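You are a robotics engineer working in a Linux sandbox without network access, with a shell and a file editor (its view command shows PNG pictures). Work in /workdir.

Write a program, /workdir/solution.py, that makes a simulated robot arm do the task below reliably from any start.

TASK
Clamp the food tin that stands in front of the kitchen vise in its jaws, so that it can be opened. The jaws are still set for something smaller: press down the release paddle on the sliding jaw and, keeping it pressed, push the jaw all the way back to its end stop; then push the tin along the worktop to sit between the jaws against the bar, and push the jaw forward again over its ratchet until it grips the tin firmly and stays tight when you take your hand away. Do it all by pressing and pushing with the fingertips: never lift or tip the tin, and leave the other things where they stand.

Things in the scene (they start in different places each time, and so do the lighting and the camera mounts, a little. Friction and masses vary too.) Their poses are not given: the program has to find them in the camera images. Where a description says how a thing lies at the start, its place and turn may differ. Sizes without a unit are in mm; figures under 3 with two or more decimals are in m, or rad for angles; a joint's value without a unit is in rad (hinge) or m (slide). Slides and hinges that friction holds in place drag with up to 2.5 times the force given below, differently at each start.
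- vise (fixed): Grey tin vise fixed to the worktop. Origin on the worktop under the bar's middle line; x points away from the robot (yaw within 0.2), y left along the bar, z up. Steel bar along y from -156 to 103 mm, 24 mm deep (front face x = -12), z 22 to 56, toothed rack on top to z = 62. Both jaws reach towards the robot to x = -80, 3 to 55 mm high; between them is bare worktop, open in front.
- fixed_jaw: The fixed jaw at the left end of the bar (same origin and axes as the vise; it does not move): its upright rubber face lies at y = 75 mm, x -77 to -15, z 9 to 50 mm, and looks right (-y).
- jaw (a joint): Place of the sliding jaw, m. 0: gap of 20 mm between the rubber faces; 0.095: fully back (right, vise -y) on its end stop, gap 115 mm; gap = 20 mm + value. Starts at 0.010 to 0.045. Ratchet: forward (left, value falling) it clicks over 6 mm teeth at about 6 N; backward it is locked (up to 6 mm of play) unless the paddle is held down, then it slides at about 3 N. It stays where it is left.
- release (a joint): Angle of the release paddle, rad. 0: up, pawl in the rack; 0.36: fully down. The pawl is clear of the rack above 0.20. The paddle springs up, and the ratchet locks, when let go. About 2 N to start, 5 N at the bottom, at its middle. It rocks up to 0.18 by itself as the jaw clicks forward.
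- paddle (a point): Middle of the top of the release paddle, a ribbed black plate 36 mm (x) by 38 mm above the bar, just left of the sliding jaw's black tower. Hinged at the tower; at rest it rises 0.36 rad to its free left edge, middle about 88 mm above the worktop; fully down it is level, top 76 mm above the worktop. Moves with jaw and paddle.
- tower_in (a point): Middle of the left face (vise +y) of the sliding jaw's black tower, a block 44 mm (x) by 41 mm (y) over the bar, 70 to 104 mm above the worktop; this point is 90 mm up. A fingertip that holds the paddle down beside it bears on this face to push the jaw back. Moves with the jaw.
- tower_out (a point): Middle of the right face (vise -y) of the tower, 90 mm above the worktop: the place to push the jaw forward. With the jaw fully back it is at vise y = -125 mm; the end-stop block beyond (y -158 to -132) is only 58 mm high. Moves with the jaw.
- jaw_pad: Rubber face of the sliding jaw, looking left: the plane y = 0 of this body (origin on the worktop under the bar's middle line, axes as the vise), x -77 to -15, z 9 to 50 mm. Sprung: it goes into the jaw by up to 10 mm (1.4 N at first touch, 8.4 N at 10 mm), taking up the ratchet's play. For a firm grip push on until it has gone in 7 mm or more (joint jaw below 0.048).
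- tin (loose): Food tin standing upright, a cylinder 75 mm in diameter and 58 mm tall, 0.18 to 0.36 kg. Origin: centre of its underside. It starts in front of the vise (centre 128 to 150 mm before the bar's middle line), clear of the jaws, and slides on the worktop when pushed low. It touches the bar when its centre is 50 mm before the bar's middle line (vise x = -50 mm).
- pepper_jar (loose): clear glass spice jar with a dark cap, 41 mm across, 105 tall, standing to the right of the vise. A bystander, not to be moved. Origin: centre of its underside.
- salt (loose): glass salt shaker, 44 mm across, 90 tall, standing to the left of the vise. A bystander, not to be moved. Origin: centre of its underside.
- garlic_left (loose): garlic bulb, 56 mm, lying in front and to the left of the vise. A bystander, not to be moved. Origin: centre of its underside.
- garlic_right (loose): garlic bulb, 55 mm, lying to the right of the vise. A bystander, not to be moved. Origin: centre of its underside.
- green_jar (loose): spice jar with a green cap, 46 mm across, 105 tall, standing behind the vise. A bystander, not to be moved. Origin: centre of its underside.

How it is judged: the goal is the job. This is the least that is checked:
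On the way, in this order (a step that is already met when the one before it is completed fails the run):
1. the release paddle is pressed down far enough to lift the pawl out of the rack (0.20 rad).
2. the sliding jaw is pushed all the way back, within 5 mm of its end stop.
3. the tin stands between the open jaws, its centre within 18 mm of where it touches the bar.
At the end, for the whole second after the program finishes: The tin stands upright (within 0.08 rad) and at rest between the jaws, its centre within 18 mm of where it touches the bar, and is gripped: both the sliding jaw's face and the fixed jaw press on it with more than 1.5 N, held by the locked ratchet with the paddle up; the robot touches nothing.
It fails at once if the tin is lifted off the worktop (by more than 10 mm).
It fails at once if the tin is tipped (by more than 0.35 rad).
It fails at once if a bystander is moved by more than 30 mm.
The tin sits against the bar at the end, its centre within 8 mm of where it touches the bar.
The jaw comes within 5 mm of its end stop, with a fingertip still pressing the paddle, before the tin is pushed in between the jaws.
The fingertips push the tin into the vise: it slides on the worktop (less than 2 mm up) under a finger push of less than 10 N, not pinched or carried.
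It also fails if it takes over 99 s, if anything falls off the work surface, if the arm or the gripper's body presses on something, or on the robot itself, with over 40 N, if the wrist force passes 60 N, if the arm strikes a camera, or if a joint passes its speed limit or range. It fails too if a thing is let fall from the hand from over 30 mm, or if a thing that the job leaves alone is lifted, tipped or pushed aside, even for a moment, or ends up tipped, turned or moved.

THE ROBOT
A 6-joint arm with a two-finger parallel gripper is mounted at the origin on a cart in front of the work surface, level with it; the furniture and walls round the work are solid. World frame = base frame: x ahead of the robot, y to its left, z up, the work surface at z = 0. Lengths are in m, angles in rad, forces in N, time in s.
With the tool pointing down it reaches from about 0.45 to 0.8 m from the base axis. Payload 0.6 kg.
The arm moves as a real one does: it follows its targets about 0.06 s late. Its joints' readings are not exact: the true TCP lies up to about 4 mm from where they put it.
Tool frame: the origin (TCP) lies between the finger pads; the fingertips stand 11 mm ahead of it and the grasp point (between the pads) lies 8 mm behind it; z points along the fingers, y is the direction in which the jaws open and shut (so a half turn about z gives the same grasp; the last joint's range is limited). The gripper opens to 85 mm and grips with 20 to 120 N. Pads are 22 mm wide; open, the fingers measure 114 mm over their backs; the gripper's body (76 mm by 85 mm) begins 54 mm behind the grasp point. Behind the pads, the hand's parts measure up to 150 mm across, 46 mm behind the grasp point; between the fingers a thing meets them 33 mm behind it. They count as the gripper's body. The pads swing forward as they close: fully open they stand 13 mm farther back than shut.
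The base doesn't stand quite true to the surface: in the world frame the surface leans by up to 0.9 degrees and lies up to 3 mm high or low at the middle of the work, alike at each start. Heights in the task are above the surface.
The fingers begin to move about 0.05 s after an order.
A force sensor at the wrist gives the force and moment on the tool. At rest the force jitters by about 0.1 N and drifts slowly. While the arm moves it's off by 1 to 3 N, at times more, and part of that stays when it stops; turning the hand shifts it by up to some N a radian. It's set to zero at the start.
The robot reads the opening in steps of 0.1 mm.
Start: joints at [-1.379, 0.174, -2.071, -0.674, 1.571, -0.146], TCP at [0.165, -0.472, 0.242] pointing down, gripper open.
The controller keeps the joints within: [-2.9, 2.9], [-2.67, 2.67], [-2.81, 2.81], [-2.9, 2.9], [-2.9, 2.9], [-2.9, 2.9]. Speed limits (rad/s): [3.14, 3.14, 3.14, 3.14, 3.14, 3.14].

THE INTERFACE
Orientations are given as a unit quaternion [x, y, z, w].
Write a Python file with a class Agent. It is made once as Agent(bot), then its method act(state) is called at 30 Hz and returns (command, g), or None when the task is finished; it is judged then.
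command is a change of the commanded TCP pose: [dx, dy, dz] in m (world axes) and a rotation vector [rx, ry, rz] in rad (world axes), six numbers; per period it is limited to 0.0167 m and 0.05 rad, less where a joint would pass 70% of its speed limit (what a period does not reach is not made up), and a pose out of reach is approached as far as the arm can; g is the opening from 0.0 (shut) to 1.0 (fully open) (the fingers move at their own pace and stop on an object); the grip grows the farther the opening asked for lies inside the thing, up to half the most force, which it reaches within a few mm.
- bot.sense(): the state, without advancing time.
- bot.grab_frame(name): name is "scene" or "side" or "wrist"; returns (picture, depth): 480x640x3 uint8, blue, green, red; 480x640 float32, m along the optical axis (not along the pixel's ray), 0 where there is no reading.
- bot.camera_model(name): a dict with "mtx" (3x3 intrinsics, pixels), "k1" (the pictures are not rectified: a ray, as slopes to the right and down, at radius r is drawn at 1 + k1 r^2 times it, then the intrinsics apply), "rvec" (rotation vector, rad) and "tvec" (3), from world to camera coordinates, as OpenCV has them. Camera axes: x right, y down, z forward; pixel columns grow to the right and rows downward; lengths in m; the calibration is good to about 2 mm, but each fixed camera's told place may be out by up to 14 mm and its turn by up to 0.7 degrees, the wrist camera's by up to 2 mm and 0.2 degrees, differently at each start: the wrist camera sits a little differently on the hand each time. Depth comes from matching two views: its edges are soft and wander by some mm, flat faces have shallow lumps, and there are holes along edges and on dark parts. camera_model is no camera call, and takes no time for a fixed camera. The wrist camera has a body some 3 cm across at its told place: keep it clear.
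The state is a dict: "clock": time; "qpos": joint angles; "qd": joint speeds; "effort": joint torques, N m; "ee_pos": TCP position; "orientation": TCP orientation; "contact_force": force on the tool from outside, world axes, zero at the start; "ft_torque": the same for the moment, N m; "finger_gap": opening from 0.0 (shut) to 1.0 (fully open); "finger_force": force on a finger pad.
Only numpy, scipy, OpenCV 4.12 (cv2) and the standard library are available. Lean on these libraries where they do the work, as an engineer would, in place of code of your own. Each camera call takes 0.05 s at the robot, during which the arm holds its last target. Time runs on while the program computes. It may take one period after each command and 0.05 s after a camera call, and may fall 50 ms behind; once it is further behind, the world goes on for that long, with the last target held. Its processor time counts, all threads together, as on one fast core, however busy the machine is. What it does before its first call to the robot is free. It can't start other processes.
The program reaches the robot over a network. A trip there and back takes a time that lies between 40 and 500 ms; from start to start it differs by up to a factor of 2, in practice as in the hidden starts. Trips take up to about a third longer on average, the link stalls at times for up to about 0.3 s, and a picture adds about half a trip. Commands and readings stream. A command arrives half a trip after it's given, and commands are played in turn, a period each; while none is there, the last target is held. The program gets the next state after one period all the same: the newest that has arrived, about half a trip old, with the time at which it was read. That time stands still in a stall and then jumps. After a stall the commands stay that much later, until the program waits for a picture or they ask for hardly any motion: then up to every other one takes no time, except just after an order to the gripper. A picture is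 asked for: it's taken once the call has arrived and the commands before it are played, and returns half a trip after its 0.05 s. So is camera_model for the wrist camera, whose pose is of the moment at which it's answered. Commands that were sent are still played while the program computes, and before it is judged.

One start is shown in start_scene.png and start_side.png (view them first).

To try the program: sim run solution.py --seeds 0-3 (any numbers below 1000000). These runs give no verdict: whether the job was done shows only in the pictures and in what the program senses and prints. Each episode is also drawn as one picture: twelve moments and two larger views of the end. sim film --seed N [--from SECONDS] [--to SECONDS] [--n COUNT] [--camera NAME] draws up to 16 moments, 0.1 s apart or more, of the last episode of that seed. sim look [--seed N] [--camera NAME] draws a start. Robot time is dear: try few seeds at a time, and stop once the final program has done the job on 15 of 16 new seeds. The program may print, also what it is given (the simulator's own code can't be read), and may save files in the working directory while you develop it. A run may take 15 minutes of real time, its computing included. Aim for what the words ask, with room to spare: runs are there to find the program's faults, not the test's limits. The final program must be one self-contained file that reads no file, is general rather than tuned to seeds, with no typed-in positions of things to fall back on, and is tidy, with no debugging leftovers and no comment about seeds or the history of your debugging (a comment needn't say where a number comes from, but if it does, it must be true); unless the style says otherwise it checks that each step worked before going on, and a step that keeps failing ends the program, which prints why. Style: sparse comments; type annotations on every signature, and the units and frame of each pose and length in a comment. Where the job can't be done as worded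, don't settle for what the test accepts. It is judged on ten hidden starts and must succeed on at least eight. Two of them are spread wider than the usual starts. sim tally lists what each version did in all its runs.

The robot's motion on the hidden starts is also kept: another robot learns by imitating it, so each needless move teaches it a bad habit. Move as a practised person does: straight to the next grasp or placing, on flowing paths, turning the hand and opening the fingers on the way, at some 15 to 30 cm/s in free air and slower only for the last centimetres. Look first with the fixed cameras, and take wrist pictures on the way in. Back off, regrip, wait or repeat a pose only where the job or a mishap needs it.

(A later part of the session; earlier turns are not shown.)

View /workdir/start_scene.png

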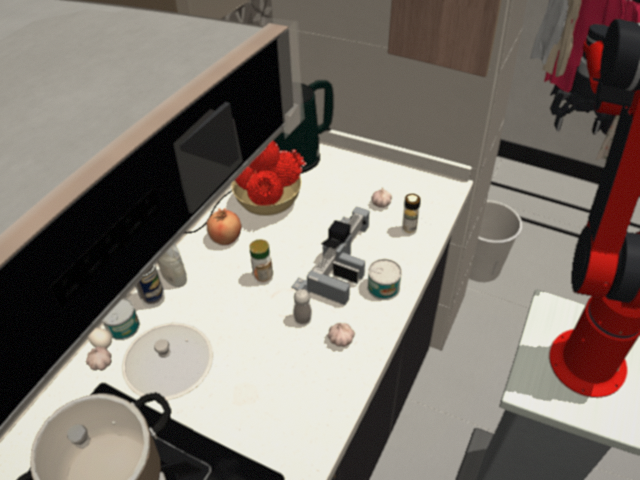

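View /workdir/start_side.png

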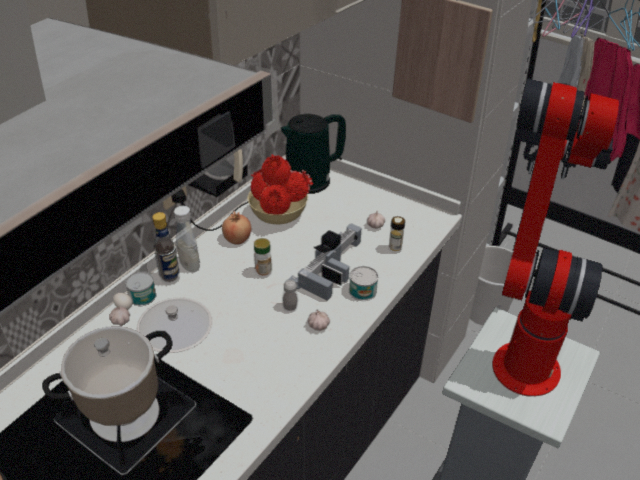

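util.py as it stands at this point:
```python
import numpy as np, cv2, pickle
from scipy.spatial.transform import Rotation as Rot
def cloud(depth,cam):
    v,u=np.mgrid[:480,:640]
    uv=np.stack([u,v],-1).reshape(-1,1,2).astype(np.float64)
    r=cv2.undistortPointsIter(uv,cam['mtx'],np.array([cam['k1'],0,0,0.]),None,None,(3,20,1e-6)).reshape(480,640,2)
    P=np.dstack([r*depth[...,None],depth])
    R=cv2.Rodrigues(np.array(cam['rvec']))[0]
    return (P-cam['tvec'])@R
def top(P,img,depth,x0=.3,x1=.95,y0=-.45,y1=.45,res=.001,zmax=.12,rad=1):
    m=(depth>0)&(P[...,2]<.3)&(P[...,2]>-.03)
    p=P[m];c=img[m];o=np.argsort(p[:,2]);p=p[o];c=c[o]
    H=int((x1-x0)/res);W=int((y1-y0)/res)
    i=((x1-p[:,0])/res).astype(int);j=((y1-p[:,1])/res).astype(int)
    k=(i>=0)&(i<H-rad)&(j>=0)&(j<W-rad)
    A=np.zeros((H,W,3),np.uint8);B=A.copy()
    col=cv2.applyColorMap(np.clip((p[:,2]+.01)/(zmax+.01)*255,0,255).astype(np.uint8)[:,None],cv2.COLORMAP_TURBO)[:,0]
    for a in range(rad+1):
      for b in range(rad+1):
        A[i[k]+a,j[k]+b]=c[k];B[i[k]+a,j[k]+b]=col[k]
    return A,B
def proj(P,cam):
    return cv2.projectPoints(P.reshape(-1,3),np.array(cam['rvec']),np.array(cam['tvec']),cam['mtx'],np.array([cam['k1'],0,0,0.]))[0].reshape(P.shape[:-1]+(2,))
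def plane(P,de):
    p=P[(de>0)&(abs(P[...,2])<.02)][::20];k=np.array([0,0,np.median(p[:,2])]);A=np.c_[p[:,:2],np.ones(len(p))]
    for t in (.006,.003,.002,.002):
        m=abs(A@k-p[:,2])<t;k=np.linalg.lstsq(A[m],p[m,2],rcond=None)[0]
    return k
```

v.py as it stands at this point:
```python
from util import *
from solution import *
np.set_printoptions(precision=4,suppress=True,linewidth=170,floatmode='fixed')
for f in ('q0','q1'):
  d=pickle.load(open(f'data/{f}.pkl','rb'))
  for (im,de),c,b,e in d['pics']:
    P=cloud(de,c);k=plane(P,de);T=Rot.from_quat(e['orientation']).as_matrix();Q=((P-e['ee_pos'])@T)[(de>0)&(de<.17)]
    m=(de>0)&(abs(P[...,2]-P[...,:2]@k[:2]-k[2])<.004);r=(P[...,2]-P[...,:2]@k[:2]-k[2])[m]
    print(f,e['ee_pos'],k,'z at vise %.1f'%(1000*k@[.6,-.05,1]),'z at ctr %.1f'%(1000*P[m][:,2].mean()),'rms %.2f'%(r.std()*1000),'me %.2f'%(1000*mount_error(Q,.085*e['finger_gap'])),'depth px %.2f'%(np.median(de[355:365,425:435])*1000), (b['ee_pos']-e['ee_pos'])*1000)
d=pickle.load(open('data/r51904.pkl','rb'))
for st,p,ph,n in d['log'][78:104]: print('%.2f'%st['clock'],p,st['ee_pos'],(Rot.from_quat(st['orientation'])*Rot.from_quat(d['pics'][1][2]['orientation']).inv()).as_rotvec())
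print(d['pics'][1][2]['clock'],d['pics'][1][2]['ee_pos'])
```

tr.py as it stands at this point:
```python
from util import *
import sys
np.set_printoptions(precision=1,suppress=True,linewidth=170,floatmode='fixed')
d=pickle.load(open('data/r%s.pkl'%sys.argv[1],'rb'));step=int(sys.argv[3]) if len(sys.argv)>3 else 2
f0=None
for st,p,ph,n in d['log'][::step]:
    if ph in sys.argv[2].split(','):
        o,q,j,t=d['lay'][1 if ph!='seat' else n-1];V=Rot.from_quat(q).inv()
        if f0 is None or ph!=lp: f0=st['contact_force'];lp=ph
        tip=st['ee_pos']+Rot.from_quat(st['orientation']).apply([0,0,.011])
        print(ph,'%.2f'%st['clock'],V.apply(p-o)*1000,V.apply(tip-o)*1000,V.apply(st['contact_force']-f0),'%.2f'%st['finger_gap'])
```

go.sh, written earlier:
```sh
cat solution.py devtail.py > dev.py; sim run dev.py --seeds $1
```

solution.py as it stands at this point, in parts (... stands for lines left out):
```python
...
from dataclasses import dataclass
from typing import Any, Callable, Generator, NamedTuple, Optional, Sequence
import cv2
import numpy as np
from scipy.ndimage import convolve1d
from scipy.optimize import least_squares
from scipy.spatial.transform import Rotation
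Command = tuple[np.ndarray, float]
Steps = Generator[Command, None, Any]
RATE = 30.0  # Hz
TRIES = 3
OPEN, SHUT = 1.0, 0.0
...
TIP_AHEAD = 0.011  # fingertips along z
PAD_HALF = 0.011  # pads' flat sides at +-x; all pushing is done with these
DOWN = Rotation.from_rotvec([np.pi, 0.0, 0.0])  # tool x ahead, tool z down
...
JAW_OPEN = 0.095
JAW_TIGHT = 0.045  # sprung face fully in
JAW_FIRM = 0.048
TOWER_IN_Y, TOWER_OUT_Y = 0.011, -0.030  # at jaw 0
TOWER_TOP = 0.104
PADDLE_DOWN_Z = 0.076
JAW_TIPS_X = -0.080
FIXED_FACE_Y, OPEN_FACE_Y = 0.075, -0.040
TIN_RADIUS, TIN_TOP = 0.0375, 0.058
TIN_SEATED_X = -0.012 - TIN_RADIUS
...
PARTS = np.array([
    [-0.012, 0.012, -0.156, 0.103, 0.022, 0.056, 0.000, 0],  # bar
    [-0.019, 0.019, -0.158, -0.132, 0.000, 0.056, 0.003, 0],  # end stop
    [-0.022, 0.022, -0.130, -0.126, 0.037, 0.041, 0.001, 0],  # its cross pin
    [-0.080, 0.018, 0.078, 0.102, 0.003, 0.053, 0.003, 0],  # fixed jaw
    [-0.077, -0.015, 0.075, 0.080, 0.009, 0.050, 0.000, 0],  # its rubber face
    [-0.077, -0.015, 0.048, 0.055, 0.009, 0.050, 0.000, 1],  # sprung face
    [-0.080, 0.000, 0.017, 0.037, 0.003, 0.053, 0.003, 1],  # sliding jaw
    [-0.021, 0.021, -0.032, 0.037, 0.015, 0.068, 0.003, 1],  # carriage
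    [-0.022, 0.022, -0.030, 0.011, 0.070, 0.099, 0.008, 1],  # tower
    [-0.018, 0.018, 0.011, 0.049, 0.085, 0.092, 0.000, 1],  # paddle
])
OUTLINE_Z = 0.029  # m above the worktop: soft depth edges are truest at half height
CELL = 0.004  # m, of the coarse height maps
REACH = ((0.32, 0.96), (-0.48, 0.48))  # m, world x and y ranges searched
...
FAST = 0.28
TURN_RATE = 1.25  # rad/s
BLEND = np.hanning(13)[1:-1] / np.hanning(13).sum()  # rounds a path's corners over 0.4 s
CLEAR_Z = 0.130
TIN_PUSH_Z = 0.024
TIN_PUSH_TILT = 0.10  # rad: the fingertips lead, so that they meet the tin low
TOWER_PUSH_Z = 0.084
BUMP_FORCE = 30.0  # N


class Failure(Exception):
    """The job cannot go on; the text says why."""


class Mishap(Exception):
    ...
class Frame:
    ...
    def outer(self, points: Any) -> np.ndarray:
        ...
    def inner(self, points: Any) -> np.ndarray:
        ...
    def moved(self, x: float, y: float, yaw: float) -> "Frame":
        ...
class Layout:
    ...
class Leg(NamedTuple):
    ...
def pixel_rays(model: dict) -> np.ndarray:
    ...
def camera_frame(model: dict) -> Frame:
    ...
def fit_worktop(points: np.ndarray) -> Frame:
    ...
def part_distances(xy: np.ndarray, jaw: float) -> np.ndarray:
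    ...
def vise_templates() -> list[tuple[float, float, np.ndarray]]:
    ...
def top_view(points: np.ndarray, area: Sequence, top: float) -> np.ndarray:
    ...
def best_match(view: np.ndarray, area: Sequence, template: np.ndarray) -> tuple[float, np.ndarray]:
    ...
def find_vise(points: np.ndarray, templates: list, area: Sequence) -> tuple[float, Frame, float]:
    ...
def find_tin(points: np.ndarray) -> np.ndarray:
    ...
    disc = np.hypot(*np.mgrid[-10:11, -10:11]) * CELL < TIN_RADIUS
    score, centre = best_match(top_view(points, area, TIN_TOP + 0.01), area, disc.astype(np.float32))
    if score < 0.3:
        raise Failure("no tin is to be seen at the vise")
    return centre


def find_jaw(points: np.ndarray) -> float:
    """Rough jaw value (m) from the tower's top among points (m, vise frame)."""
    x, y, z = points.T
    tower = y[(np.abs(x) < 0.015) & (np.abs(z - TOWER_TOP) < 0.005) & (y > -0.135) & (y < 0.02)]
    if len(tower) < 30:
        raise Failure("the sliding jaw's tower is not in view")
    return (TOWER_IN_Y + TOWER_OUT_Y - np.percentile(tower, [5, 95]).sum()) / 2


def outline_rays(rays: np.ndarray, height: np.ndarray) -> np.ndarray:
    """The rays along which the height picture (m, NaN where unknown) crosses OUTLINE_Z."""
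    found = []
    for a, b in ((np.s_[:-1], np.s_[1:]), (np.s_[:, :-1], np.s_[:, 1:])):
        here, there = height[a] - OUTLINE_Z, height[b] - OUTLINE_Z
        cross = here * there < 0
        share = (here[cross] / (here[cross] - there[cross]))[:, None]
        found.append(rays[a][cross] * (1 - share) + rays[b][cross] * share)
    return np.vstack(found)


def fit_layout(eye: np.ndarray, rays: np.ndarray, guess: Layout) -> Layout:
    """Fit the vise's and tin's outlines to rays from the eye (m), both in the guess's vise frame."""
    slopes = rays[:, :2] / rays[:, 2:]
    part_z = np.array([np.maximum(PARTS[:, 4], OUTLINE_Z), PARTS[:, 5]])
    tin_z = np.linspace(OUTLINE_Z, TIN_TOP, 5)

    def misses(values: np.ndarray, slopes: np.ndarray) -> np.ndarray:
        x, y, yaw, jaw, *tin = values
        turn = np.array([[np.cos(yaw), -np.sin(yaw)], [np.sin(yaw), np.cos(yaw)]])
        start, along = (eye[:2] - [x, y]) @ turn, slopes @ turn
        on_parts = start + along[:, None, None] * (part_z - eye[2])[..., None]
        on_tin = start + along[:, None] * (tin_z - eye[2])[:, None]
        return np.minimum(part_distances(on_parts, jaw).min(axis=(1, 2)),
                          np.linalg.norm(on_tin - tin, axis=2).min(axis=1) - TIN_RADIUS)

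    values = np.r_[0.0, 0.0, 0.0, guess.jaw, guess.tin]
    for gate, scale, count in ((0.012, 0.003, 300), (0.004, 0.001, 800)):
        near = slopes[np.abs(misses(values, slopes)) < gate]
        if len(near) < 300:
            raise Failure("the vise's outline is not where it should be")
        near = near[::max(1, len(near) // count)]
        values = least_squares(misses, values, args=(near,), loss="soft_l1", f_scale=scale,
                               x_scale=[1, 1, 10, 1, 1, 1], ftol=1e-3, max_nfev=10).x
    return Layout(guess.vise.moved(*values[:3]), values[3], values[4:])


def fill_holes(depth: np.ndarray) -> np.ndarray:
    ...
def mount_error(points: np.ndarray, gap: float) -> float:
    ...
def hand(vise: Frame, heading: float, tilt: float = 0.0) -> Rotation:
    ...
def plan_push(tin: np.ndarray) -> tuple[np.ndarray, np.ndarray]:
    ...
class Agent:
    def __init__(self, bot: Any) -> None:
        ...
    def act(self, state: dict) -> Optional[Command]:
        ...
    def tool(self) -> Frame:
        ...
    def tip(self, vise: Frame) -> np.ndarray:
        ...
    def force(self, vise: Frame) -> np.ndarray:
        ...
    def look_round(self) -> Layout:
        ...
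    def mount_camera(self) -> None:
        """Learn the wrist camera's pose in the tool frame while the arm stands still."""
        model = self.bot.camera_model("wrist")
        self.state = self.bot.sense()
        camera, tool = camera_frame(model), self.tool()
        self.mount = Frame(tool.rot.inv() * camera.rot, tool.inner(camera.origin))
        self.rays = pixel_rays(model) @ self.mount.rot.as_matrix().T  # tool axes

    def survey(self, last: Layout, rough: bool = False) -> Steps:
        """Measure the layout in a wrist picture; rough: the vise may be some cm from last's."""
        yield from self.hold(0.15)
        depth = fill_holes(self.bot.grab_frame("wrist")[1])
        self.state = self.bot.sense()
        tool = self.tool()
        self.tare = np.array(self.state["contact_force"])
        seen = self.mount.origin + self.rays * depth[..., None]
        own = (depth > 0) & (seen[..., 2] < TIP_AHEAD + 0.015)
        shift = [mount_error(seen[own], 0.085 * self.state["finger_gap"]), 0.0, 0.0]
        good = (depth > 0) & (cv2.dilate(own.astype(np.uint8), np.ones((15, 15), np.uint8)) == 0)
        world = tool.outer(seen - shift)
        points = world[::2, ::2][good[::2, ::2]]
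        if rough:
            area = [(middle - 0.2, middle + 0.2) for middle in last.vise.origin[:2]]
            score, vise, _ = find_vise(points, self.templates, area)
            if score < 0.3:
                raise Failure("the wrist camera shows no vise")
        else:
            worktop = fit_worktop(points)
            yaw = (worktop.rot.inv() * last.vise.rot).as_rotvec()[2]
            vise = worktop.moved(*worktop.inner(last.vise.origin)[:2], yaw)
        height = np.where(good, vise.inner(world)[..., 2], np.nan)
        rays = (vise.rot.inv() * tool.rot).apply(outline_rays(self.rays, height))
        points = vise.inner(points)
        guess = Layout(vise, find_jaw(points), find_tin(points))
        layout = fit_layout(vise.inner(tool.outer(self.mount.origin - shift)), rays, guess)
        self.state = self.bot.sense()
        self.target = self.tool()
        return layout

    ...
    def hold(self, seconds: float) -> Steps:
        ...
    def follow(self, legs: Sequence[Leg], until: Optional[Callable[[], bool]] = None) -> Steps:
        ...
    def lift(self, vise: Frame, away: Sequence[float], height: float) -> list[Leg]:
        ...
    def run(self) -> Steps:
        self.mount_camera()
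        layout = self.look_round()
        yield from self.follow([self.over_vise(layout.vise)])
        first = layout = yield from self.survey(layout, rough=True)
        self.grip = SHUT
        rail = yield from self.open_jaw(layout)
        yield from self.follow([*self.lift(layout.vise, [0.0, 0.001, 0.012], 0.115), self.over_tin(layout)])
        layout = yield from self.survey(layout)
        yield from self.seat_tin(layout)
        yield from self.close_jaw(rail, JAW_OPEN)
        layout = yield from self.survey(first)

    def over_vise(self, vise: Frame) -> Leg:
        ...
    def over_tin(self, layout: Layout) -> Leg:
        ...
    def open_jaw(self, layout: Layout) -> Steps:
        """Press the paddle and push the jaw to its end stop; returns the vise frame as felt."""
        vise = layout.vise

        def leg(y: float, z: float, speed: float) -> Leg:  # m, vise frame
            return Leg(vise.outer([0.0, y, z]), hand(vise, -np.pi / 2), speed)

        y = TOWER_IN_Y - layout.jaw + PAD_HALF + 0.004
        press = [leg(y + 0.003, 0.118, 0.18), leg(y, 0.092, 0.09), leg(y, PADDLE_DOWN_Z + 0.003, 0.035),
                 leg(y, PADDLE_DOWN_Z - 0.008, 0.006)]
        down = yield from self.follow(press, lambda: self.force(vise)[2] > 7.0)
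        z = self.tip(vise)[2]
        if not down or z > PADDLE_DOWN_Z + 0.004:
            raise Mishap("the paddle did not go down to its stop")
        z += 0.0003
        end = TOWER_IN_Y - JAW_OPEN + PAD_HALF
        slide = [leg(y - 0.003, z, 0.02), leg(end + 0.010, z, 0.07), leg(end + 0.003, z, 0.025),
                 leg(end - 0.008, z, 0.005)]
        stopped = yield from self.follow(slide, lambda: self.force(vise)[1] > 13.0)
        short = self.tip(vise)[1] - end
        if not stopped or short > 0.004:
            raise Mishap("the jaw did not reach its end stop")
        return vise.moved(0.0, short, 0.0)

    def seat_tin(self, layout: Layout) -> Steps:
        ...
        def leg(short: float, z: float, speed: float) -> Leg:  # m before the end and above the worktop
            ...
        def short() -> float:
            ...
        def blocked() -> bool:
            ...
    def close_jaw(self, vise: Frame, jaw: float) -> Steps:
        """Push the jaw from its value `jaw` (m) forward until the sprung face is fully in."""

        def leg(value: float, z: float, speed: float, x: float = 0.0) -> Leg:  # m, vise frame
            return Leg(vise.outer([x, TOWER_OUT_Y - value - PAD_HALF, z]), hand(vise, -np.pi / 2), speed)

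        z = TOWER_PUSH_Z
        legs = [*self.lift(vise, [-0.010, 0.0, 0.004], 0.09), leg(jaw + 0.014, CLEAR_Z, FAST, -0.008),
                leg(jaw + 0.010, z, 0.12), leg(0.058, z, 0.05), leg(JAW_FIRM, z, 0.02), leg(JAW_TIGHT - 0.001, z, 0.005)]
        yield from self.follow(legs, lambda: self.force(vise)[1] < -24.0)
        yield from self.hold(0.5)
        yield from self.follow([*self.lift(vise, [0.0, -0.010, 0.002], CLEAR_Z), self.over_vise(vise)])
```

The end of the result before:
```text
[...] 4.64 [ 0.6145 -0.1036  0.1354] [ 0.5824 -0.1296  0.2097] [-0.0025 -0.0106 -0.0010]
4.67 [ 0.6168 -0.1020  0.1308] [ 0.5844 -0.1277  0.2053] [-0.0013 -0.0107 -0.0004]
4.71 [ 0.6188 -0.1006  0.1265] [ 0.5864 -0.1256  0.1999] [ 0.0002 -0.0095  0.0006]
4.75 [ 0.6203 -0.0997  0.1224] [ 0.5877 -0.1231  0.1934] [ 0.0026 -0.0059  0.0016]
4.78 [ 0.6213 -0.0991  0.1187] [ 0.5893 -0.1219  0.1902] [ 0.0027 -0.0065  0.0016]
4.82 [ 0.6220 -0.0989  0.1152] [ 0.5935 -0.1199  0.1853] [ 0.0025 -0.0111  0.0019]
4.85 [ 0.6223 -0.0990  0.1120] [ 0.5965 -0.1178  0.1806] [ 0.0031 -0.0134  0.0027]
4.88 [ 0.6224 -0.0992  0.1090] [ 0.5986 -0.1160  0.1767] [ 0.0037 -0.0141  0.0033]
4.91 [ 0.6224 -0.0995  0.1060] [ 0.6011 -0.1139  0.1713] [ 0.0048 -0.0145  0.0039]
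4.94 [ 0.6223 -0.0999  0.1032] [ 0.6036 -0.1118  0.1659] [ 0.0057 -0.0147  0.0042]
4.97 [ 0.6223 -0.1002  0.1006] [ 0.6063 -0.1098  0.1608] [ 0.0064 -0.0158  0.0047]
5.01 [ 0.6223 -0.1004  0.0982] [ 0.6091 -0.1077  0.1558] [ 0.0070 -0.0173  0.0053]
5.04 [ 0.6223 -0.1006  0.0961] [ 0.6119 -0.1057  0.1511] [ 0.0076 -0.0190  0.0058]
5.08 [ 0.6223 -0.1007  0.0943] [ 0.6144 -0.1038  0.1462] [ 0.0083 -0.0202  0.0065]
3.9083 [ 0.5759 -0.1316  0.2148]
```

```bash
cd /workdir; cat > v.py <<'E'
from util import *
from solution import *
np.set_printoptions(precision=1,suppress=True,linewidth=170,floatmode='fixed')
fr=lambda st:Frame(Rot.from_quat(st['orientation']),st['ee_pos'])
L=[]
for f in ('p0','p1','p2'):
    d=pickle.load(open(f'data/{f}.pkl','rb'));(im,de),c=d['wrist'];L.append((im,de,c,d['state']))
d=pickle.load(open(f'data/q1.pkl','rb'))
for i in (2,3): (im,de),c,b,e=d['pics'][i];L.append((im,de,c,e))
out=[]
for im,de,c,st in L:
    C=camera_frame(c);T0=fr(st);M=Frame(T0.rot.inv()*C.rot,T0.inner(C.origin))
    R=pixel_rays(c)@M.rot.as_matrix().T;S=M.origin+R*de[...,None];own=(de>0)&(S[...,2]<.026)
    print('mount',M.origin*1000,'err',mount_error(S[own],.085*st['finger_gap'])*1000)
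    Y,Z=np.meshgrid(np.arange(-60,60,.1),np.arange(-45,20,.1));Mi=M.rot.inv()
    cam=dict(c,rvec=Mi.as_rotvec(),tvec=-Mi.apply(M.origin))
    uv=proj(np.dstack([Y*0+11,Y,Z])/1000,cam).astype(np.float32)
    A=cv2.remap(im,uv,None,cv2.INTER_CUBIC);x=cv2.remap(S[...,0].astype(np.float32),uv,None,cv2.INTER_NEAREST)
    B=cv2.applyColorMap(np.clip((x-.003)/.016*255,0,255).astype(np.uint8),cv2.COLORMAP_TURBO)
    for I in (A,B): I[50::100,::2]=(0,200,0);I[::2,::100]=(0,200,0);I[450]=(0,0,255)
    out.append(cv2.resize(np.hstack([A,B]),None,fx=.6,fy=.6,interpolation=cv2.INTER_AREA))
cv2.imwrite('a.png',np.vstack(out[:4]))
E
python3 v.py
```

View /workdir/a.png

```text
mount [  71.6  -23.8 -132.3] err -1.048940007677638
mount [  71.6  -23.8 -132.3] err -0.10106436361225282
mount [  71.6  -23.8 -132.2] err -0.17006161280186047
mount [  71.6  -23.8 -132.4] err -0.039244719215129203
mount [  71.6  -23.8 -132.5] err 0.011062626091348088
```

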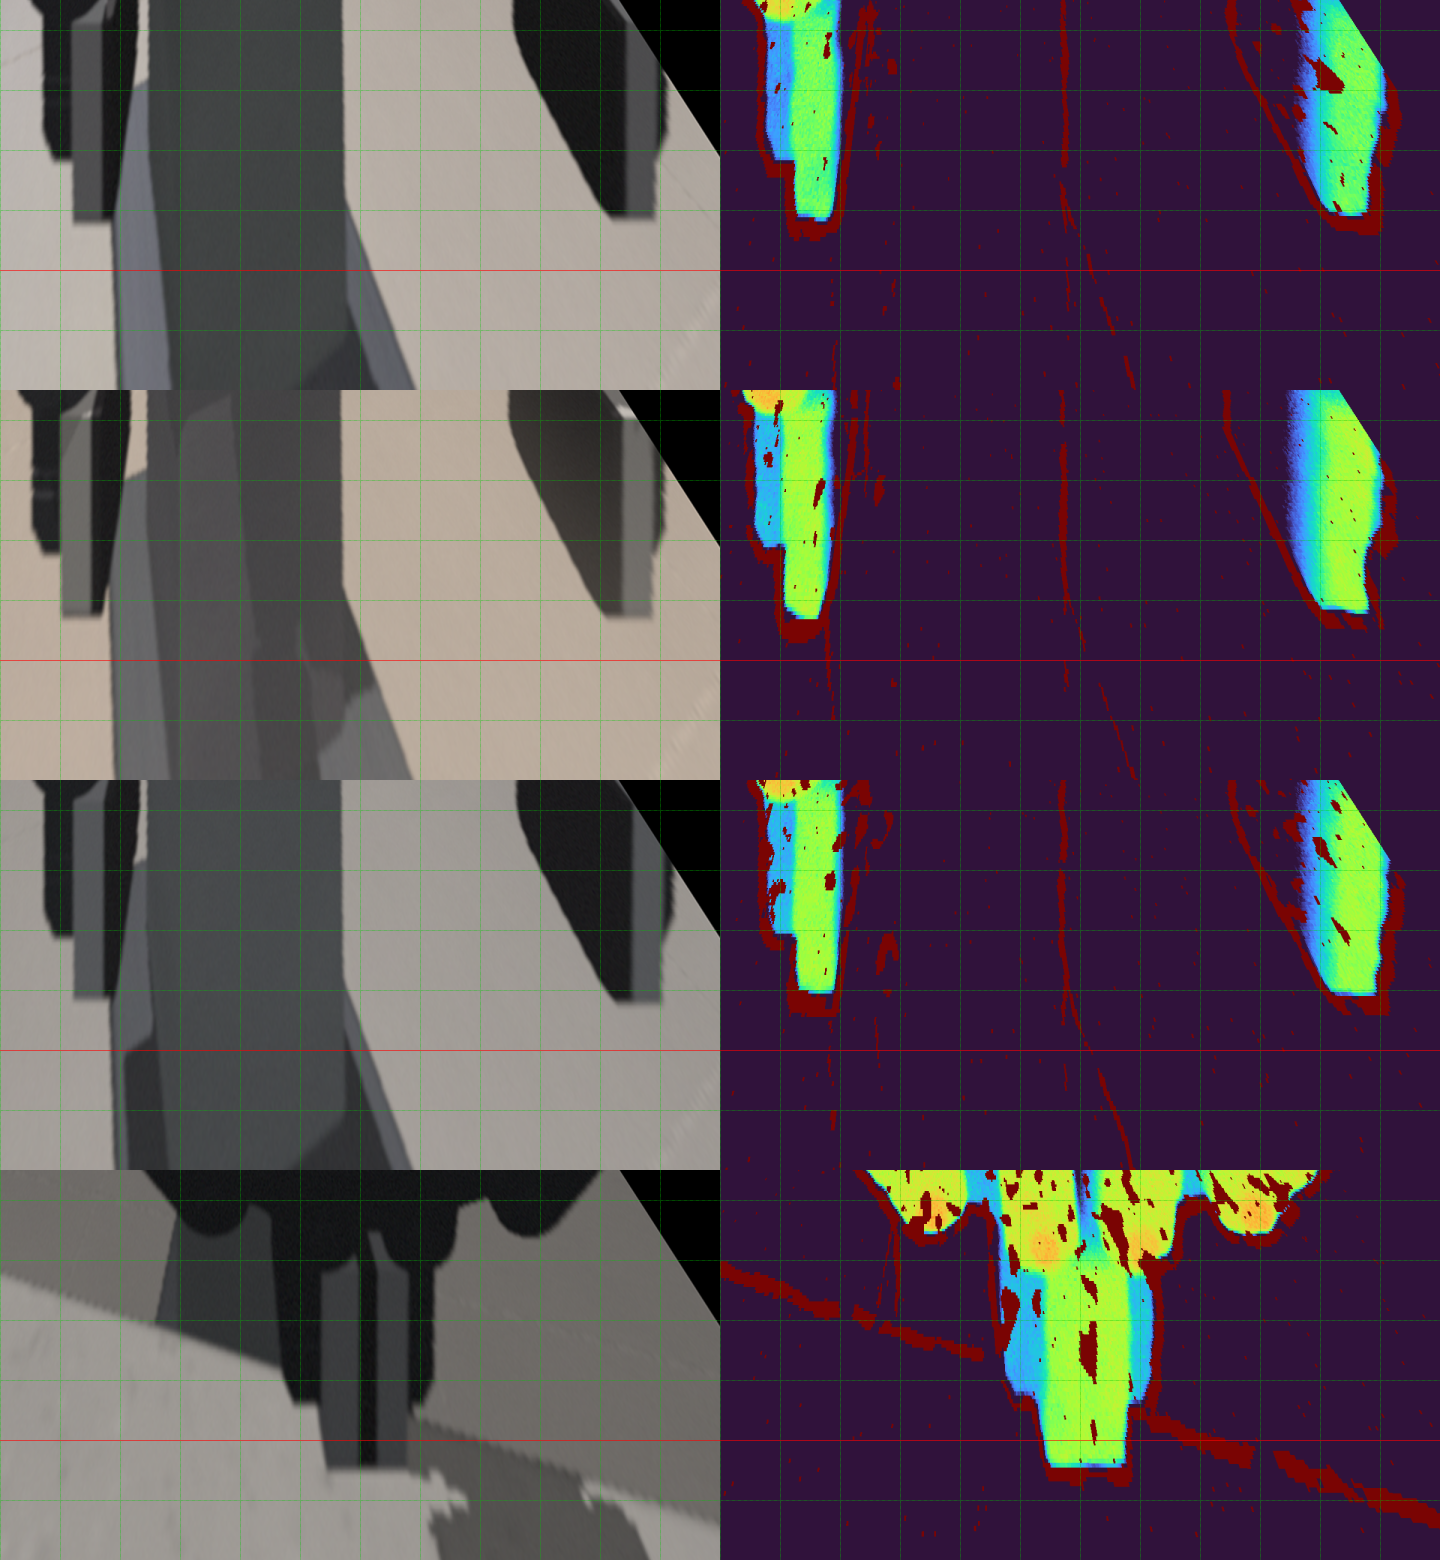

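```bash
cd /workdir; cat > v.py <<'E'
from util import *
from solution import *
fr=lambda st:Frame(Rot.from_quat(st['orientation']),st['ee_pos'])
out=[]
for f,y0 in (('p0',42.5),('p1',42),('p2',43.5)):
    d=pickle.load(open(f'data/{f}.pkl','rb'));(im,de),c=d['wrist'];st=d['state']
    C=camera_frame(c);T0=fr(st);M=Frame(T0.rot.inv()*C.rot,T0.inner(C.origin))
    X,Z=np.meshgrid(np.arange(-25,25,.1),np.arange(-50,10,.1));Mi=M.rot.inv()
    cam=dict(c,rvec=Mi.as_rotvec(),tvec=-Mi.apply(M.origin))
    uv=proj(np.dstack([X,X*0+y0,Z])/1000,cam).astype(np.float32)
    I=cv2.remap(im,uv,None,cv2.INTER_CUBIC);I[::100,::2]=(0,200,0);I[::2,50::100]=(0,200,0);I[500]=(0,0,255);I[:,250]=(0,0,255)
    out.append(I)
cv2.imwrite('a.png',np.hstack(out))
E
python3 v.py
```

View /workdir/a.png

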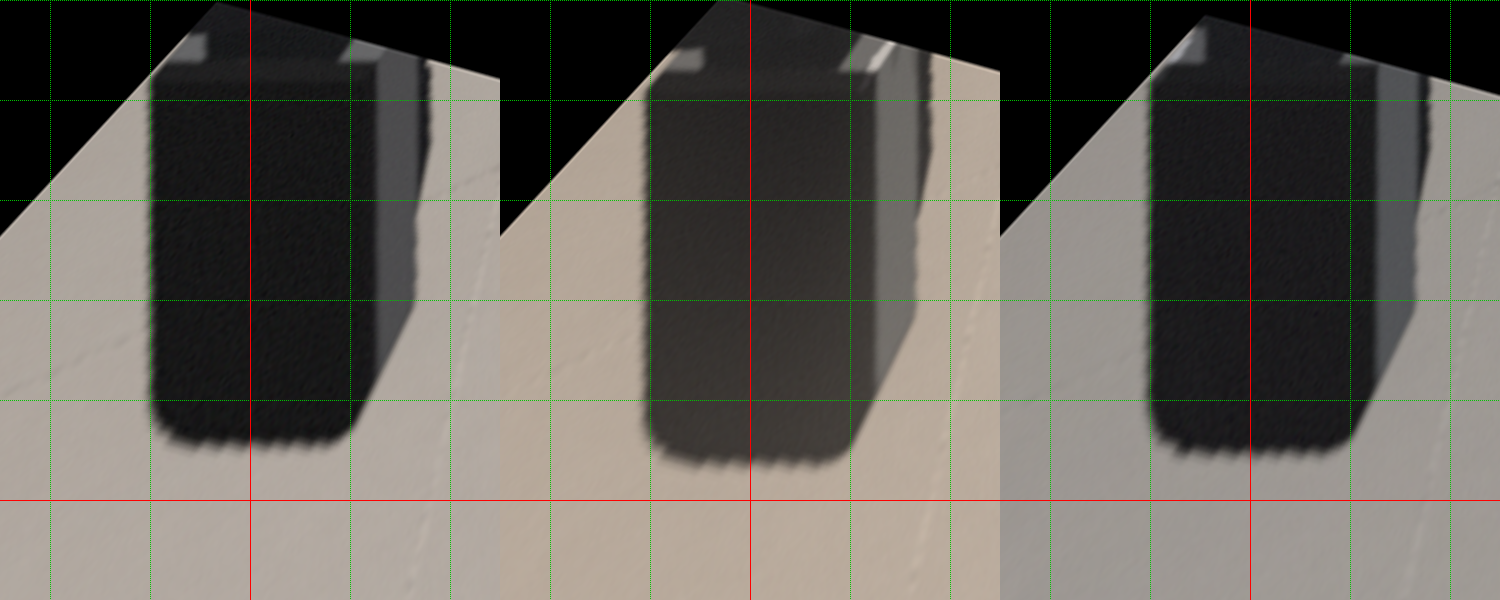

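```bash
cd /workdir; python3 - <<'E'
s=open('solution.py').read()
a=s.index('def find_jaw');b=s.index('def outline_rays');s=s[:a]+s[b:]
s=s.replace('''    values = np.r_[0.0, 0.0, 0.0, guess.jaw, guess.tin]
''','''    few = slopes[::max(1, len(slopes) // 400)]
    values = min((np.r_[0.0, 0.0, 0.0, jaw, tin] for jaw in np.linspace(0.0, JAW_OPEN, 25)),
                 key=lambda trial: np.minimum(np.abs(misses(trial, few)), 0.006).sum())
''').replace("def fit_layout(eye: np.ndarray, rays: np.ndarray, guess: Layout)","def fit_layout(eye: np.ndarray, rays: np.ndarray, vise: Frame, tin: np.ndarray)").replace("both in the guess's vise frame","all in the rough vise frame").replace("guess.vise.moved","vise.moved")
s=s.replace('''        points = vise.inner(points)
        guess = Layout(vise, find_jaw(points), find_tin(points))
        layout = fit_layout(vise.inner(tool.outer(self.mount.origin - shift)), rays, guess)
''','''        eye = vise.inner(tool.outer(self.mount.origin - shift))
        layout = fit_layout(eye, rays, vise, find_tin(vise.inner(points)))
''')
s=s.replace('''    def survey(self, last: Layout, rough: bool = False) -> Steps:
        """Measure the layout in a wrist picture; rough: the vise may be some cm from last's."""
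        yield from self.hold(0.15)
''','''    def survey(self, legs: Sequence[Leg], last: Layout, rough: bool = False) -> Steps:
        """Go along the legs and measure the layout there; rough: last may be some cm out."""
        *before, view = legs
        back = (before[-1].tip if before else self.target.origin) - view.tip
        near = view.tip + 0.012 * back / np.linalg.norm(back)
        yield from self.follow([*before, view._replace(tip=near), view._replace(speed=0.05)])
        yield from self.hold(0.15)
''')
s=s.replace('''        yield from self.follow([self.over_vise(layout.vise)])
        first = layout = yield from self.survey(layout, rough=True)''','''        first = layout = yield from self.survey([self.over_vise(layout.vise)], layout, rough=True)''')
s=s.replace('''        yield from self.follow([*self.lift(layout.vise, [0.0, 0.001, 0.012], 0.115), self.over_tin(layout)])
        layout = yield from self.survey(layout)''','''        layout = yield from self.survey([*self.lift(layout.vise, [0.0, 0.001, 0.012], 0.115), self.over_tin(layout)], layout)''')
s=s.replace('''        layout = yield from self.survey(first)''','''        layout = yield from self.survey([*self.lift(rail, [0.0, -0.010, 0.002], CLEAR_Z), self.over_vise(rail)], first)''')
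s=s.replace('''        yield from self.hold(0.5)
        yield from self.follow([*self.lift(vise, [0.0, -0.010, 0.002], CLEAR_Z), self.over_vise(vise)])
''','''        yield from self.hold(0.6)
''')
s=s.replace("leg(y, PADDLE_DOWN_Z - 0.008, 0.006)]","leg(y, PADDLE_DOWN_Z - 0.014, 0.005)]").replace("lambda: self.force(vise)[2] > 7.0","lambda: self.force(vise) @ [0.0, -0.5, 1.0] > 7.0")
s=s.replace("leg(end + 0.003, z, 0.025),\n                 leg(end - 0.008, z, 0.005)]","leg(end, z, 0.03),\n                 leg(end - 0.018, z, 0.012)]")
s=s.replace("leg(JAW_FIRM, z, 0.02), leg(JAW_TIGHT - 0.001, z, 0.005)]","leg(JAW_TIGHT, z, 0.03), leg(JAW_TIGHT - 0.016, z, 0.01)]")
s=s.replace("lambda: self.force(vise)[1] < -24.0","lambda: self.force(vise)[1] < -22.0 or self.tip(vise)[1] > TOWER_OUT_Y - PAD_HALF - 0.046")
s=s.replace("BUMP_FORCE = 30.0","BUMP_FORCE = 40.0")
open('solution.py','w').write(s)
E
sh go.sh 0; python3 tr.py 51904 open,seat,close 3
```

```text
seed 0: ran (25.16 s, 0.49 s of it while the program computed)
  peaks (forces smoothed over 0.04 s; joint_speed as a share of its limit): {'wrist_N': 27.98, 'joint_speed': 0.37}
  printed:
    fixed t=0.2 [606.  -98.   -8.5] [-0.0024  0.0053 -0.21  ] jaw 34.0 tin [-130.   46.]
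      mount err -0.06
    wrist t=4.2 [623.9 -91.5   1.7] [-0.0075 -0.0086 -0.204 ] jaw 35.7 tin [-132.3   43.7]
      mount err -0.01
    wrist t=12.8 [ 6.226e+02 -9.230e+01  5.000e-01] [-0.0041 -0.0051 -0.2017] jaw 95.3 tin [-132.    44.4]
      mount err -0.14
    wrist t=23.7 [624.  -91.    1.6] [-0.0072 -0.0087 -0.2014] jaw 97.0 tin [-52.4   9. ]
    key 51904
seed 0 drawn, picture: /workdir/pics/film_7_0.png
1 run
open 3.49 [-36.7 -50.6 202.6] [-42.3 -53.2 199.1] [0.0 0.0 0.0] 1.00
open 4.31 [-35.7 -49.4 200.4] [-36.7 -50.6 202.8] [-0.1 -0.7  0.3] 1.00
open 4.42 [-32.0 -44.9 191.7] [-36.7 -50.5 202.8] [-0.1 -0.6  0.4] 1.00
open 4.53 [-26.0 -37.7 177.8] [-36.7 -50.5 202.8] [-0.1 -0.6  0.4] 1.00
open 4.61 [-19.5 -30.0 162.9] [-36.6 -50.5 202.8] [-0.1 -0.7  0.4] 0.99
open 4.72 [-13.0 -22.3 148.0] [-35.4 -49.9 202.1] [ 0.2 -0.8  1.1] 0.82
open 4.83 [ -6.7 -14.7 133.2] [-32.1 -47.1 196.8] [-0.0 -1.3  1.4] 0.65
open 4.92 [ -1.9  -9.3 119.9] [-27.5 -40.6 184.1] [ 0.2 -0.8  1.2] 0.48
open 5.02 [ -0.1  -7.9 109.3] [-22.0 -32.6 167.4] [ 0.5 -1.1  0.1] 0.30
open 5.08 [ -0.0  -8.7 100.4] [-17.5 -27.4 157.4] [ 0.1 -0.9 -0.2] 0.17
open 5.22 [-0.0 -9.4 93.1] [ -9.1 -17.9 139.1] [ 1.1 -1.4  1.2] 0.00
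open 5.32 [-0.0 -9.7 88.3] [ -3.9 -10.8 124.1] [ 0.6 -0.3 -0.6] 0.00
open 5.42 [ 0.0 -9.7 84.7] [ -1.0  -7.3 110.8] [-0.0 -0.1 -0.0] 0.00
open 5.53 [ 0.0 -9.7 81.4] [  0.6  -7.8 103.0] [ 0.1 -0.9  1.1] 0.00
open 5.62 [ 0.0 -9.7 79.3] [ 0.8 -8.8 95.8] [-0.3 -0.6  0.7] 0.00
open 5.72 [ 0.0 -9.7 78.3] [ 0.1 -9.4 89.9] [ 0.2 -1.2  0.4] 0.00
open 5.83 [ 0.0 -9.7 77.8] [ 0.5 -9.6 86.4] [ 0.2 -0.8  0.8] 0.00
open 5.92 [ 0.0 -9.7 77.3] [ 0.7 -9.5 83.6] [-0.2 -0.2  2.9] 0.00
open 6.00 [ 0.0 -9.7 76.8] [ 1.1 -8.7 81.8] [-0.9  1.6  4.4] 0.00
open 6.12 [-0.0 -9.7 76.3] [ 1.2 -8.6 80.0] [-0.8  2.2  4.8] 0.00
open 6.22 [-0.0 -9.7 75.8] [ 1.2 -8.3 79.6] [-0.7  2.9  5.6] 0.00
open 6.33 [ 0.0 -9.7 75.3] [ 1.1 -8.7 78.9] [0.1 2.6 5.6] -0.00
open 6.40 [-0.0 -9.7 74.8] [ 1.1 -8.8 78.4] [0.6 3.0 5.6] -0.00
open 6.52 [ 0.0 -9.7 74.3] [ 1.0 -9.0 77.6] [0.8 3.2 6.0] -0.00
open 6.61 [ 0.0 -9.7 73.8] [ 1.0 -8.9 77.2] [0.7 3.8 6.2] -0.00
open 6.72 [-0.0 -9.7 73.3] [ 1.0 -8.7 76.6] [0.6 4.5 6.8] -0.00
open 6.81 [ 0.0 -9.7 72.8] [ 1.0 -8.5 76.3] [0.3 4.9 6.9] -0.00
open 6.92 [-0.0 -9.7 72.3] [ 1.0 -8.6 75.7] [0.0 4.9 7.0] -0.00
open 7.01 [ 0.0 -9.7 71.8] [ 1.0 -8.5 75.2] [0.1 4.9 7.1] -0.00
open 7.12 [ 0.0 -9.7 71.3] [ 1.0 -8.5 74.7] [-0.0  4.9  7.1] -0.00
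open 7.21 [-0.0 -9.7 70.8] [ 1.0 -8.5 74.3] [-0.0  5.0  7.1] -0.00
open 7.32 [-0.0 -9.7 70.3] [ 1.0 -8.5 73.7] [0.1 4.9 7.2] -0.00
open 7.42 [ 0.0 -9.7 69.8] [ 1.0 -8.5 73.3] [-0.6  4.9  7.7] -0.00
open 7.49 [-0.0 -9.7 69.3] [ 1.0 -8.6 73.1] [-1.8  4.9  9.3] -0.00
open 7.62 [-0.0 -9.8 69.4] [ 1.2 -8.6 73.0] [-5.1  4.9 13.2] 0.00
open 7.72 [ -0.0 -10.3  70.1] [ 1.2 -8.6 72.9] [-7.4  5.0 15.8] 0.00
open 7.83 [  0.0 -11.4  71.4] [ 1.4 -8.7 72.8] [-10.3   4.9  19.1] 0.00
open 7.92 [ -0.0 -13.8  72.7] [ 1.5 -8.7 72.8] [-12.7   5.1  22.0] 0.00
open 8.01 [  0.0 -18.9  73.2] [ 1.5 -8.7 72.8] [-13.6   4.8  22.9] 0.00
open 8.12 [ -0.0 -25.6  73.3] [ 1.5 -8.7 72.7] [-13.4   5.1  22.7] 0.00
open 8.21 [ -0.0 -32.6  73.3] [ 1.3 -9.3 72.9] [-7.9  5.2 16.2] 0.00
open 8.32 [  0.0 -39.6  73.3] [  1.1 -10.7  73.1] [-1.4  5.3  9.3] 0.00
open 8.42 [ -0.0 -46.6  73.3] [  1.0 -13.9  73.6] [-0.2  5.6  7.6] 0.00
open 8.51 [ -0.0 -53.6  73.3] [  1.1 -19.4  73.8] [-0.1  6.3  7.3] 0.00
open 8.62 [ -0.0 -60.0  73.3] [  1.1 -27.9  73.7] [0.8 4.6 6.9] 0.00
open 8.71 [  0.0 -64.7  73.3] [  1.1 -33.8  73.8] [0.9 4.8 7.8] 0.00
open 8.82 [  0.0 -68.0  73.3] [  1.2 -41.4  73.8] [1.0 5.5 6.8] 0.00
open 8.92 [ -0.0 -70.9  73.3] [  1.2 -48.4  73.8] [1.4 5.3 7.6] 0.00
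open 9.02 [  0.0 -73.1  73.3] [  1.2 -55.2  73.9] [2.3 5.0 7.5] 0.00
open 9.12 [  0.0 -74.6  73.3] [  1.2 -61.6  74.1] [2.6 4.8 7.4] 0.00
open 9.22 [  0.0 -75.8  73.3] [  1.2 -65.4  74.2] [2.4 4.8 6.8] 0.00
open 9.30 [ -0.0 -77.0  73.3] [  1.2 -67.5  74.2] [2.5 5.0 7.0] 0.00
open 9.43 [  0.0 -78.2  73.3] [  1.0 -70.0  74.1] [1.1 6.9 8.4] -0.00
open 9.51 [  0.0 -79.4  73.3] [  1.0 -71.1  74.1] [0.2 7.3 8.6] -0.00
open 9.62 [ -0.0 -80.6  73.3] [  1.0 -72.1  74.2] [0.1 7.7 9.2] -0.00
open 9.72 [ -0.0 -81.8  73.3] [  1.0 -73.1  74.2] [-0.5  7.9  9.4] -0.00
open 9.81 [  0.0 -83.0  73.3] [  1.1 -73.9  74.3] [-0.6  8.2  9.9] -0.00
open 9.92 [  0.0 -84.2  73.3] [  1.1 -74.1  74.3] [-1.6 10.5 11.0] -0.00
seat 12.88 [-113.8   39.2  169.7] [-112.8   38.9  170.8] [0.0 0.0 0.0] 0.00
seat 12.97 [-119.8   41.4  163.1] [-112.9   39.0  170.8] [ 0.1 -0.1  0.0] 0.00
seat 13.06 [-132.0   45.7  149.6] [-112.8   39.0  170.8] [ 0.1 -0.1 -0.1] 0.00
seat 13.17 [-146.3   50.8  133.8] [-112.9   39.0  170.8] [0.0 0.0 0.0] 0.00
seat 13.28 [-160.7   55.8  117.9] [-113.2   39.1  170.6] [ 0.2 -0.2 -0.3] 0.00
seat 13.38 [-174.8   60.8  102.1] [-116.7   40.9  167.1] [ 1.2 -0.4  0.9] 0.00
seat 13.46 [-185.6   64.6   86.6] [-124.7   43.8  158.2] [0.5 0.1 1.6] 0.00
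seat 13.58 [-189.6   66.1   72.1] [-143.1   50.2  137.8] [-0.1 -0.1 -0.3] 0.00
seat 13.68 [-189.6   66.1   58.0] [-157.1   55.4  122.0] [0.6 0.1 0.1] 0.00
seat 13.78 [-189.2   65.9   44.1] [-169.9   60.1  107.6] [-0.2 -0.3  1.7] 0.00
seat 13.86 [-188.4   65.6   31.8] [-178.5   63.1   97.0] [-0.3 -0.3  1.2] 0.00
seat 13.97 [-186.5   64.9   25.3] [-187.4   66.6   79.2] [-1.9  0.1  1.0] 0.00
seat 14.08 [-183.5   63.8   24.0] [-188.5   66.9   63.7] [-0.2  0.2  1.2] 0.00
seat 14.18 [-180.2   62.5   24.0] [-188.2   67.0   49.6] [-0.4  0.3  0.3] 0.00
seat 14.28 [-176.8   61.2   24.0] [-187.7   66.9   37.0] [ 0.0 -0.3 -0.4] 0.00
seat 14.37 [-172.6   59.7   24.0] [-187.1   66.4   27.3] [-0.3 -0.0 -0.8] 0.00
seat 14.47 [-167.3   57.7   24.0] [-184.6   65.3   23.9] [-0.1 -0.0 -0.4] 0.00
seat 14.57 [-161.7   55.6   24.0] [-180.8   63.6   24.2] [-0.2 -0.3 -0.2] 0.00
seat 14.67 [-156.1   53.5   24.0] [-178.0   62.3   24.3] [-0.1 -0.1  0.0] 0.00
seat 14.77 [-150.5   51.4   24.0] [-174.8   60.9   24.2] [-1.9  0.9  1.8] 0.00
seat 14.88 [-144.9   49.3   24.0] [-169.2   58.7   24.2] [-1.6 -0.0  1.0] 0.00
seat 14.97 [-139.3   47.2   24.0] [-164.1   56.7   24.1] [-1.7  0.6  1.3] 0.00
seat 15.08 [-133.7   45.1   24.0] [-158.1   54.3   24.1] [-1.2  0.6  1.2] 0.00
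seat 15.18 [-128.0   43.0   24.0] [-153.6   52.7   23.9] [-1.6  0.8  1.5] 0.00
seat 15.28 [-122.4   40.9   24.0] [-147.9   50.4   23.9] [-1.2  0.4  1.1] 0.00
seat 15.38 [-116.8   38.7   24.0] [-142.2   48.3   24.0] [-1.1  0.1  1.5] 0.00
seat 15.48 [-111.3   36.7   24.0] [-136.2   46.1   23.9] [-1.6  0.3  1.7] 0.00
seat 15.58 [-106.9   35.0   24.0] [-130.6   44.0   23.9] [-1.2 -0.1  1.3] 0.00
seat 15.68 [-104.1   34.0   24.0] [-124.9   41.8   23.9] [-0.8  0.5  1.1] 0.00
seat 15.78 [-102.2   33.3   24.0] [-119.4   39.7   23.9] [-0.9  0.8  0.8] 0.00
seat 15.88 [-100.4   32.6   24.0] [-113.7   37.5   24.1] [-0.6  0.5 -0.3] 0.00
seat 15.97 [-99.0  32.1  24.0] [-109.3   35.9   24.3] [-0.6  0.4 -0.9] 0.00
seat 16.07 [-98.2  31.8  24.0] [-105.2   34.4   24.4] [-0.4  0.1 -0.3] 0.00
seat 16.18 [-97.7  31.6  24.0] [-103.1   33.7   24.3] [-1.1  0.3  0.3] 0.00
seat 16.27 [-97.2  31.4  24.0] [-101.3   33.2   24.2] [-1.1  0.2  0.7] 0.00
seat 16.38 [-96.7  31.2  24.0] [-99.6  32.5  24.2] [-1.4  0.0  0.9] 0.00
seat 16.40 [-96.4  31.1  24.0] [-99.2  32.4  24.2] [-1.5  0.1  1.1] 0.00
seat 16.57 [-96.2  31.0  24.0] [-97.9  31.9  24.2] [-1.3  0.6  1.5] 0.00
seat 16.68 [-96.1  31.0  24.0] [-97.5  31.7  24.1] [-1.3  0.6  1.4] 0.00
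seat 16.76 [-96.0  31.0  24.0] [-97.3  31.6  24.0] [-1.5  0.7  1.3] 0.00
seat 16.87 [-95.9  30.9  24.0] [-96.8  31.4  24.0] [-1.2  0.5  1.2] 0.00
seat 16.97 [-95.8  30.9  24.0] [-96.4  31.2  24.1] [-1.3  0.3  1.2] 0.00
seat 17.08 [-95.7  30.8  24.0] [-96.2  31.1  24.0] [-1.2  0.4  1.4] 0.00
seat 17.16 [-95.6  30.8  24.0] [-96.1  31.1  24.0] [-1.3  0.5  1.4] 0.00
seat 17.27 [-95.6  30.8  24.0] [-96.0  31.1  24.0] [-1.3  0.5  1.3] 0.00
seat 17.38 [-95.5  30.7  24.0] [-96.0  31.0  24.0] [-1.3  0.4  1.3] 0.00
seat 17.47 [-95.4  30.7  24.0] [-95.8  31.0  24.0] [-1.3  0.3  1.3] 0.00
seat 17.57 [-95.3  30.7  24.0] [-95.8  30.9  24.0] [-1.4  0.5  1.1] 0.00
seat 17.68 [-95.2  30.6  24.0] [-95.6  30.9  24.0] [-1.4  0.4  1.2] 0.00
seat 17.78 [-95.1  30.6  24.0] [-95.5  30.9  24.0] [-1.4  0.4  1.2] 0.00
seat 17.88 [-95.0  30.6  24.0] [-95.5  30.9  24.0] [-1.4  0.4  1.2] 0.00
seat 17.97 [-94.9  30.5  24.0] [-95.3  30.8  24.0] [-1.4  0.4  1.3] 0.00
seat 18.07 [-94.8  30.5  24.0] [-95.3  30.8  24.0] [-1.3  0.5  1.3] 0.00
seat 18.16 [-94.7  30.5  24.0] [-95.2  30.8  24.0] [-1.4  0.4  1.3] 0.00
seat 18.26 [-94.6  30.4  24.0] [-95.1  30.7  24.0] [-1.3  0.4  1.3] 0.00
seat 18.38 [-94.5  30.4  24.0] [-95.0  30.7  24.0] [-1.4  0.5  1.4] 0.00
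seat 18.48 [-94.4  30.4  24.0] [-94.8  30.6  24.1] [-1.3  0.4  1.3] 0.00
seat 18.57 [-94.3  30.3  24.0] [-94.8  30.6  24.0] [-1.3  0.4  1.4] 0.00
seat 18.68 [-94.2  30.3  24.0] [-94.7  30.6  24.0] [-1.3  0.4  1.3] 0.00
seat 18.76 [-94.2  30.3  24.0] [-94.6  30.6  24.0] [-1.4  0.4  1.4] 0.00
seat 18.88 [-94.1  30.2  24.0] [-94.5  30.5  24.0] [-1.4  0.4  1.3] 0.00
seat 18.97 [-94.0  30.2  24.0] [-94.4  30.5  24.0] [-1.4  0.5  1.3] 0.00
seat 19.06 [-93.9  30.1  24.0] [-94.3  30.4  24.0] [-1.3  0.3  1.4] 0.00
seat 19.18 [-93.8  30.1  24.0] [-94.2  30.4  24.0] [-1.4  0.3  1.4] 0.00
seat 19.28 [-93.7  30.1  24.0] [-94.1  30.4  24.0] [-1.4  0.4  1.3] 0.00
seat 19.38 [-93.6  30.0  24.0] [-94.0  30.4  24.0] [-1.4  0.4  1.3] 0.00
seat 19.47 [-93.5  30.0  24.0] [-94.0  30.3  24.0] [-1.4  0.4  1.3] 0.00
seat 19.57 [-93.4  30.0  24.0] [-93.8  30.2  24.1] [-1.3  0.5  1.3] 0.00
seat 19.68 [-93.3  29.9  24.0] [-93.8  30.2  24.0] [-1.4  0.5  1.3] 0.00
seat 19.78 [-93.2  29.9  24.0] [-93.7  30.2  24.0] [-1.2  0.6  1.4] 0.00
seat 19.88 [-93.1  29.9  24.0] [-93.6  30.2  24.0] [-1.8  0.5  1.8] 0.00
seat 19.97 [-93.0  29.8  24.0] [-93.6  30.2  24.0] [-2.3  0.5  2.4] 0.00
close 20.08 [-94.2  28.5  23.3] [-94.7  28.8  23.3] [0.0 0.0 0.0] 0.00
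close 20.16 [-94.2  28.5  23.3] [-94.7  28.8  23.3] [-0.5  0.1  0.6] 0.00
close 20.27 [-94.2  28.5  23.3] [-94.7  28.8  23.2] [-1.7  0.1  1.5] 0.00
close 20.38 [-94.2  28.5  23.3] [-94.6  28.8  23.2] [-2.6  0.2  2.3] 0.00
close 20.47 [-94.2  28.5  23.3] [-94.6  28.8  23.2] [-2.7  0.2  2.4] 0.00
close 20.57 [-94.2  28.5  23.3] [-94.6  28.8  23.3] [-2.7  0.2  2.4] 0.00
```

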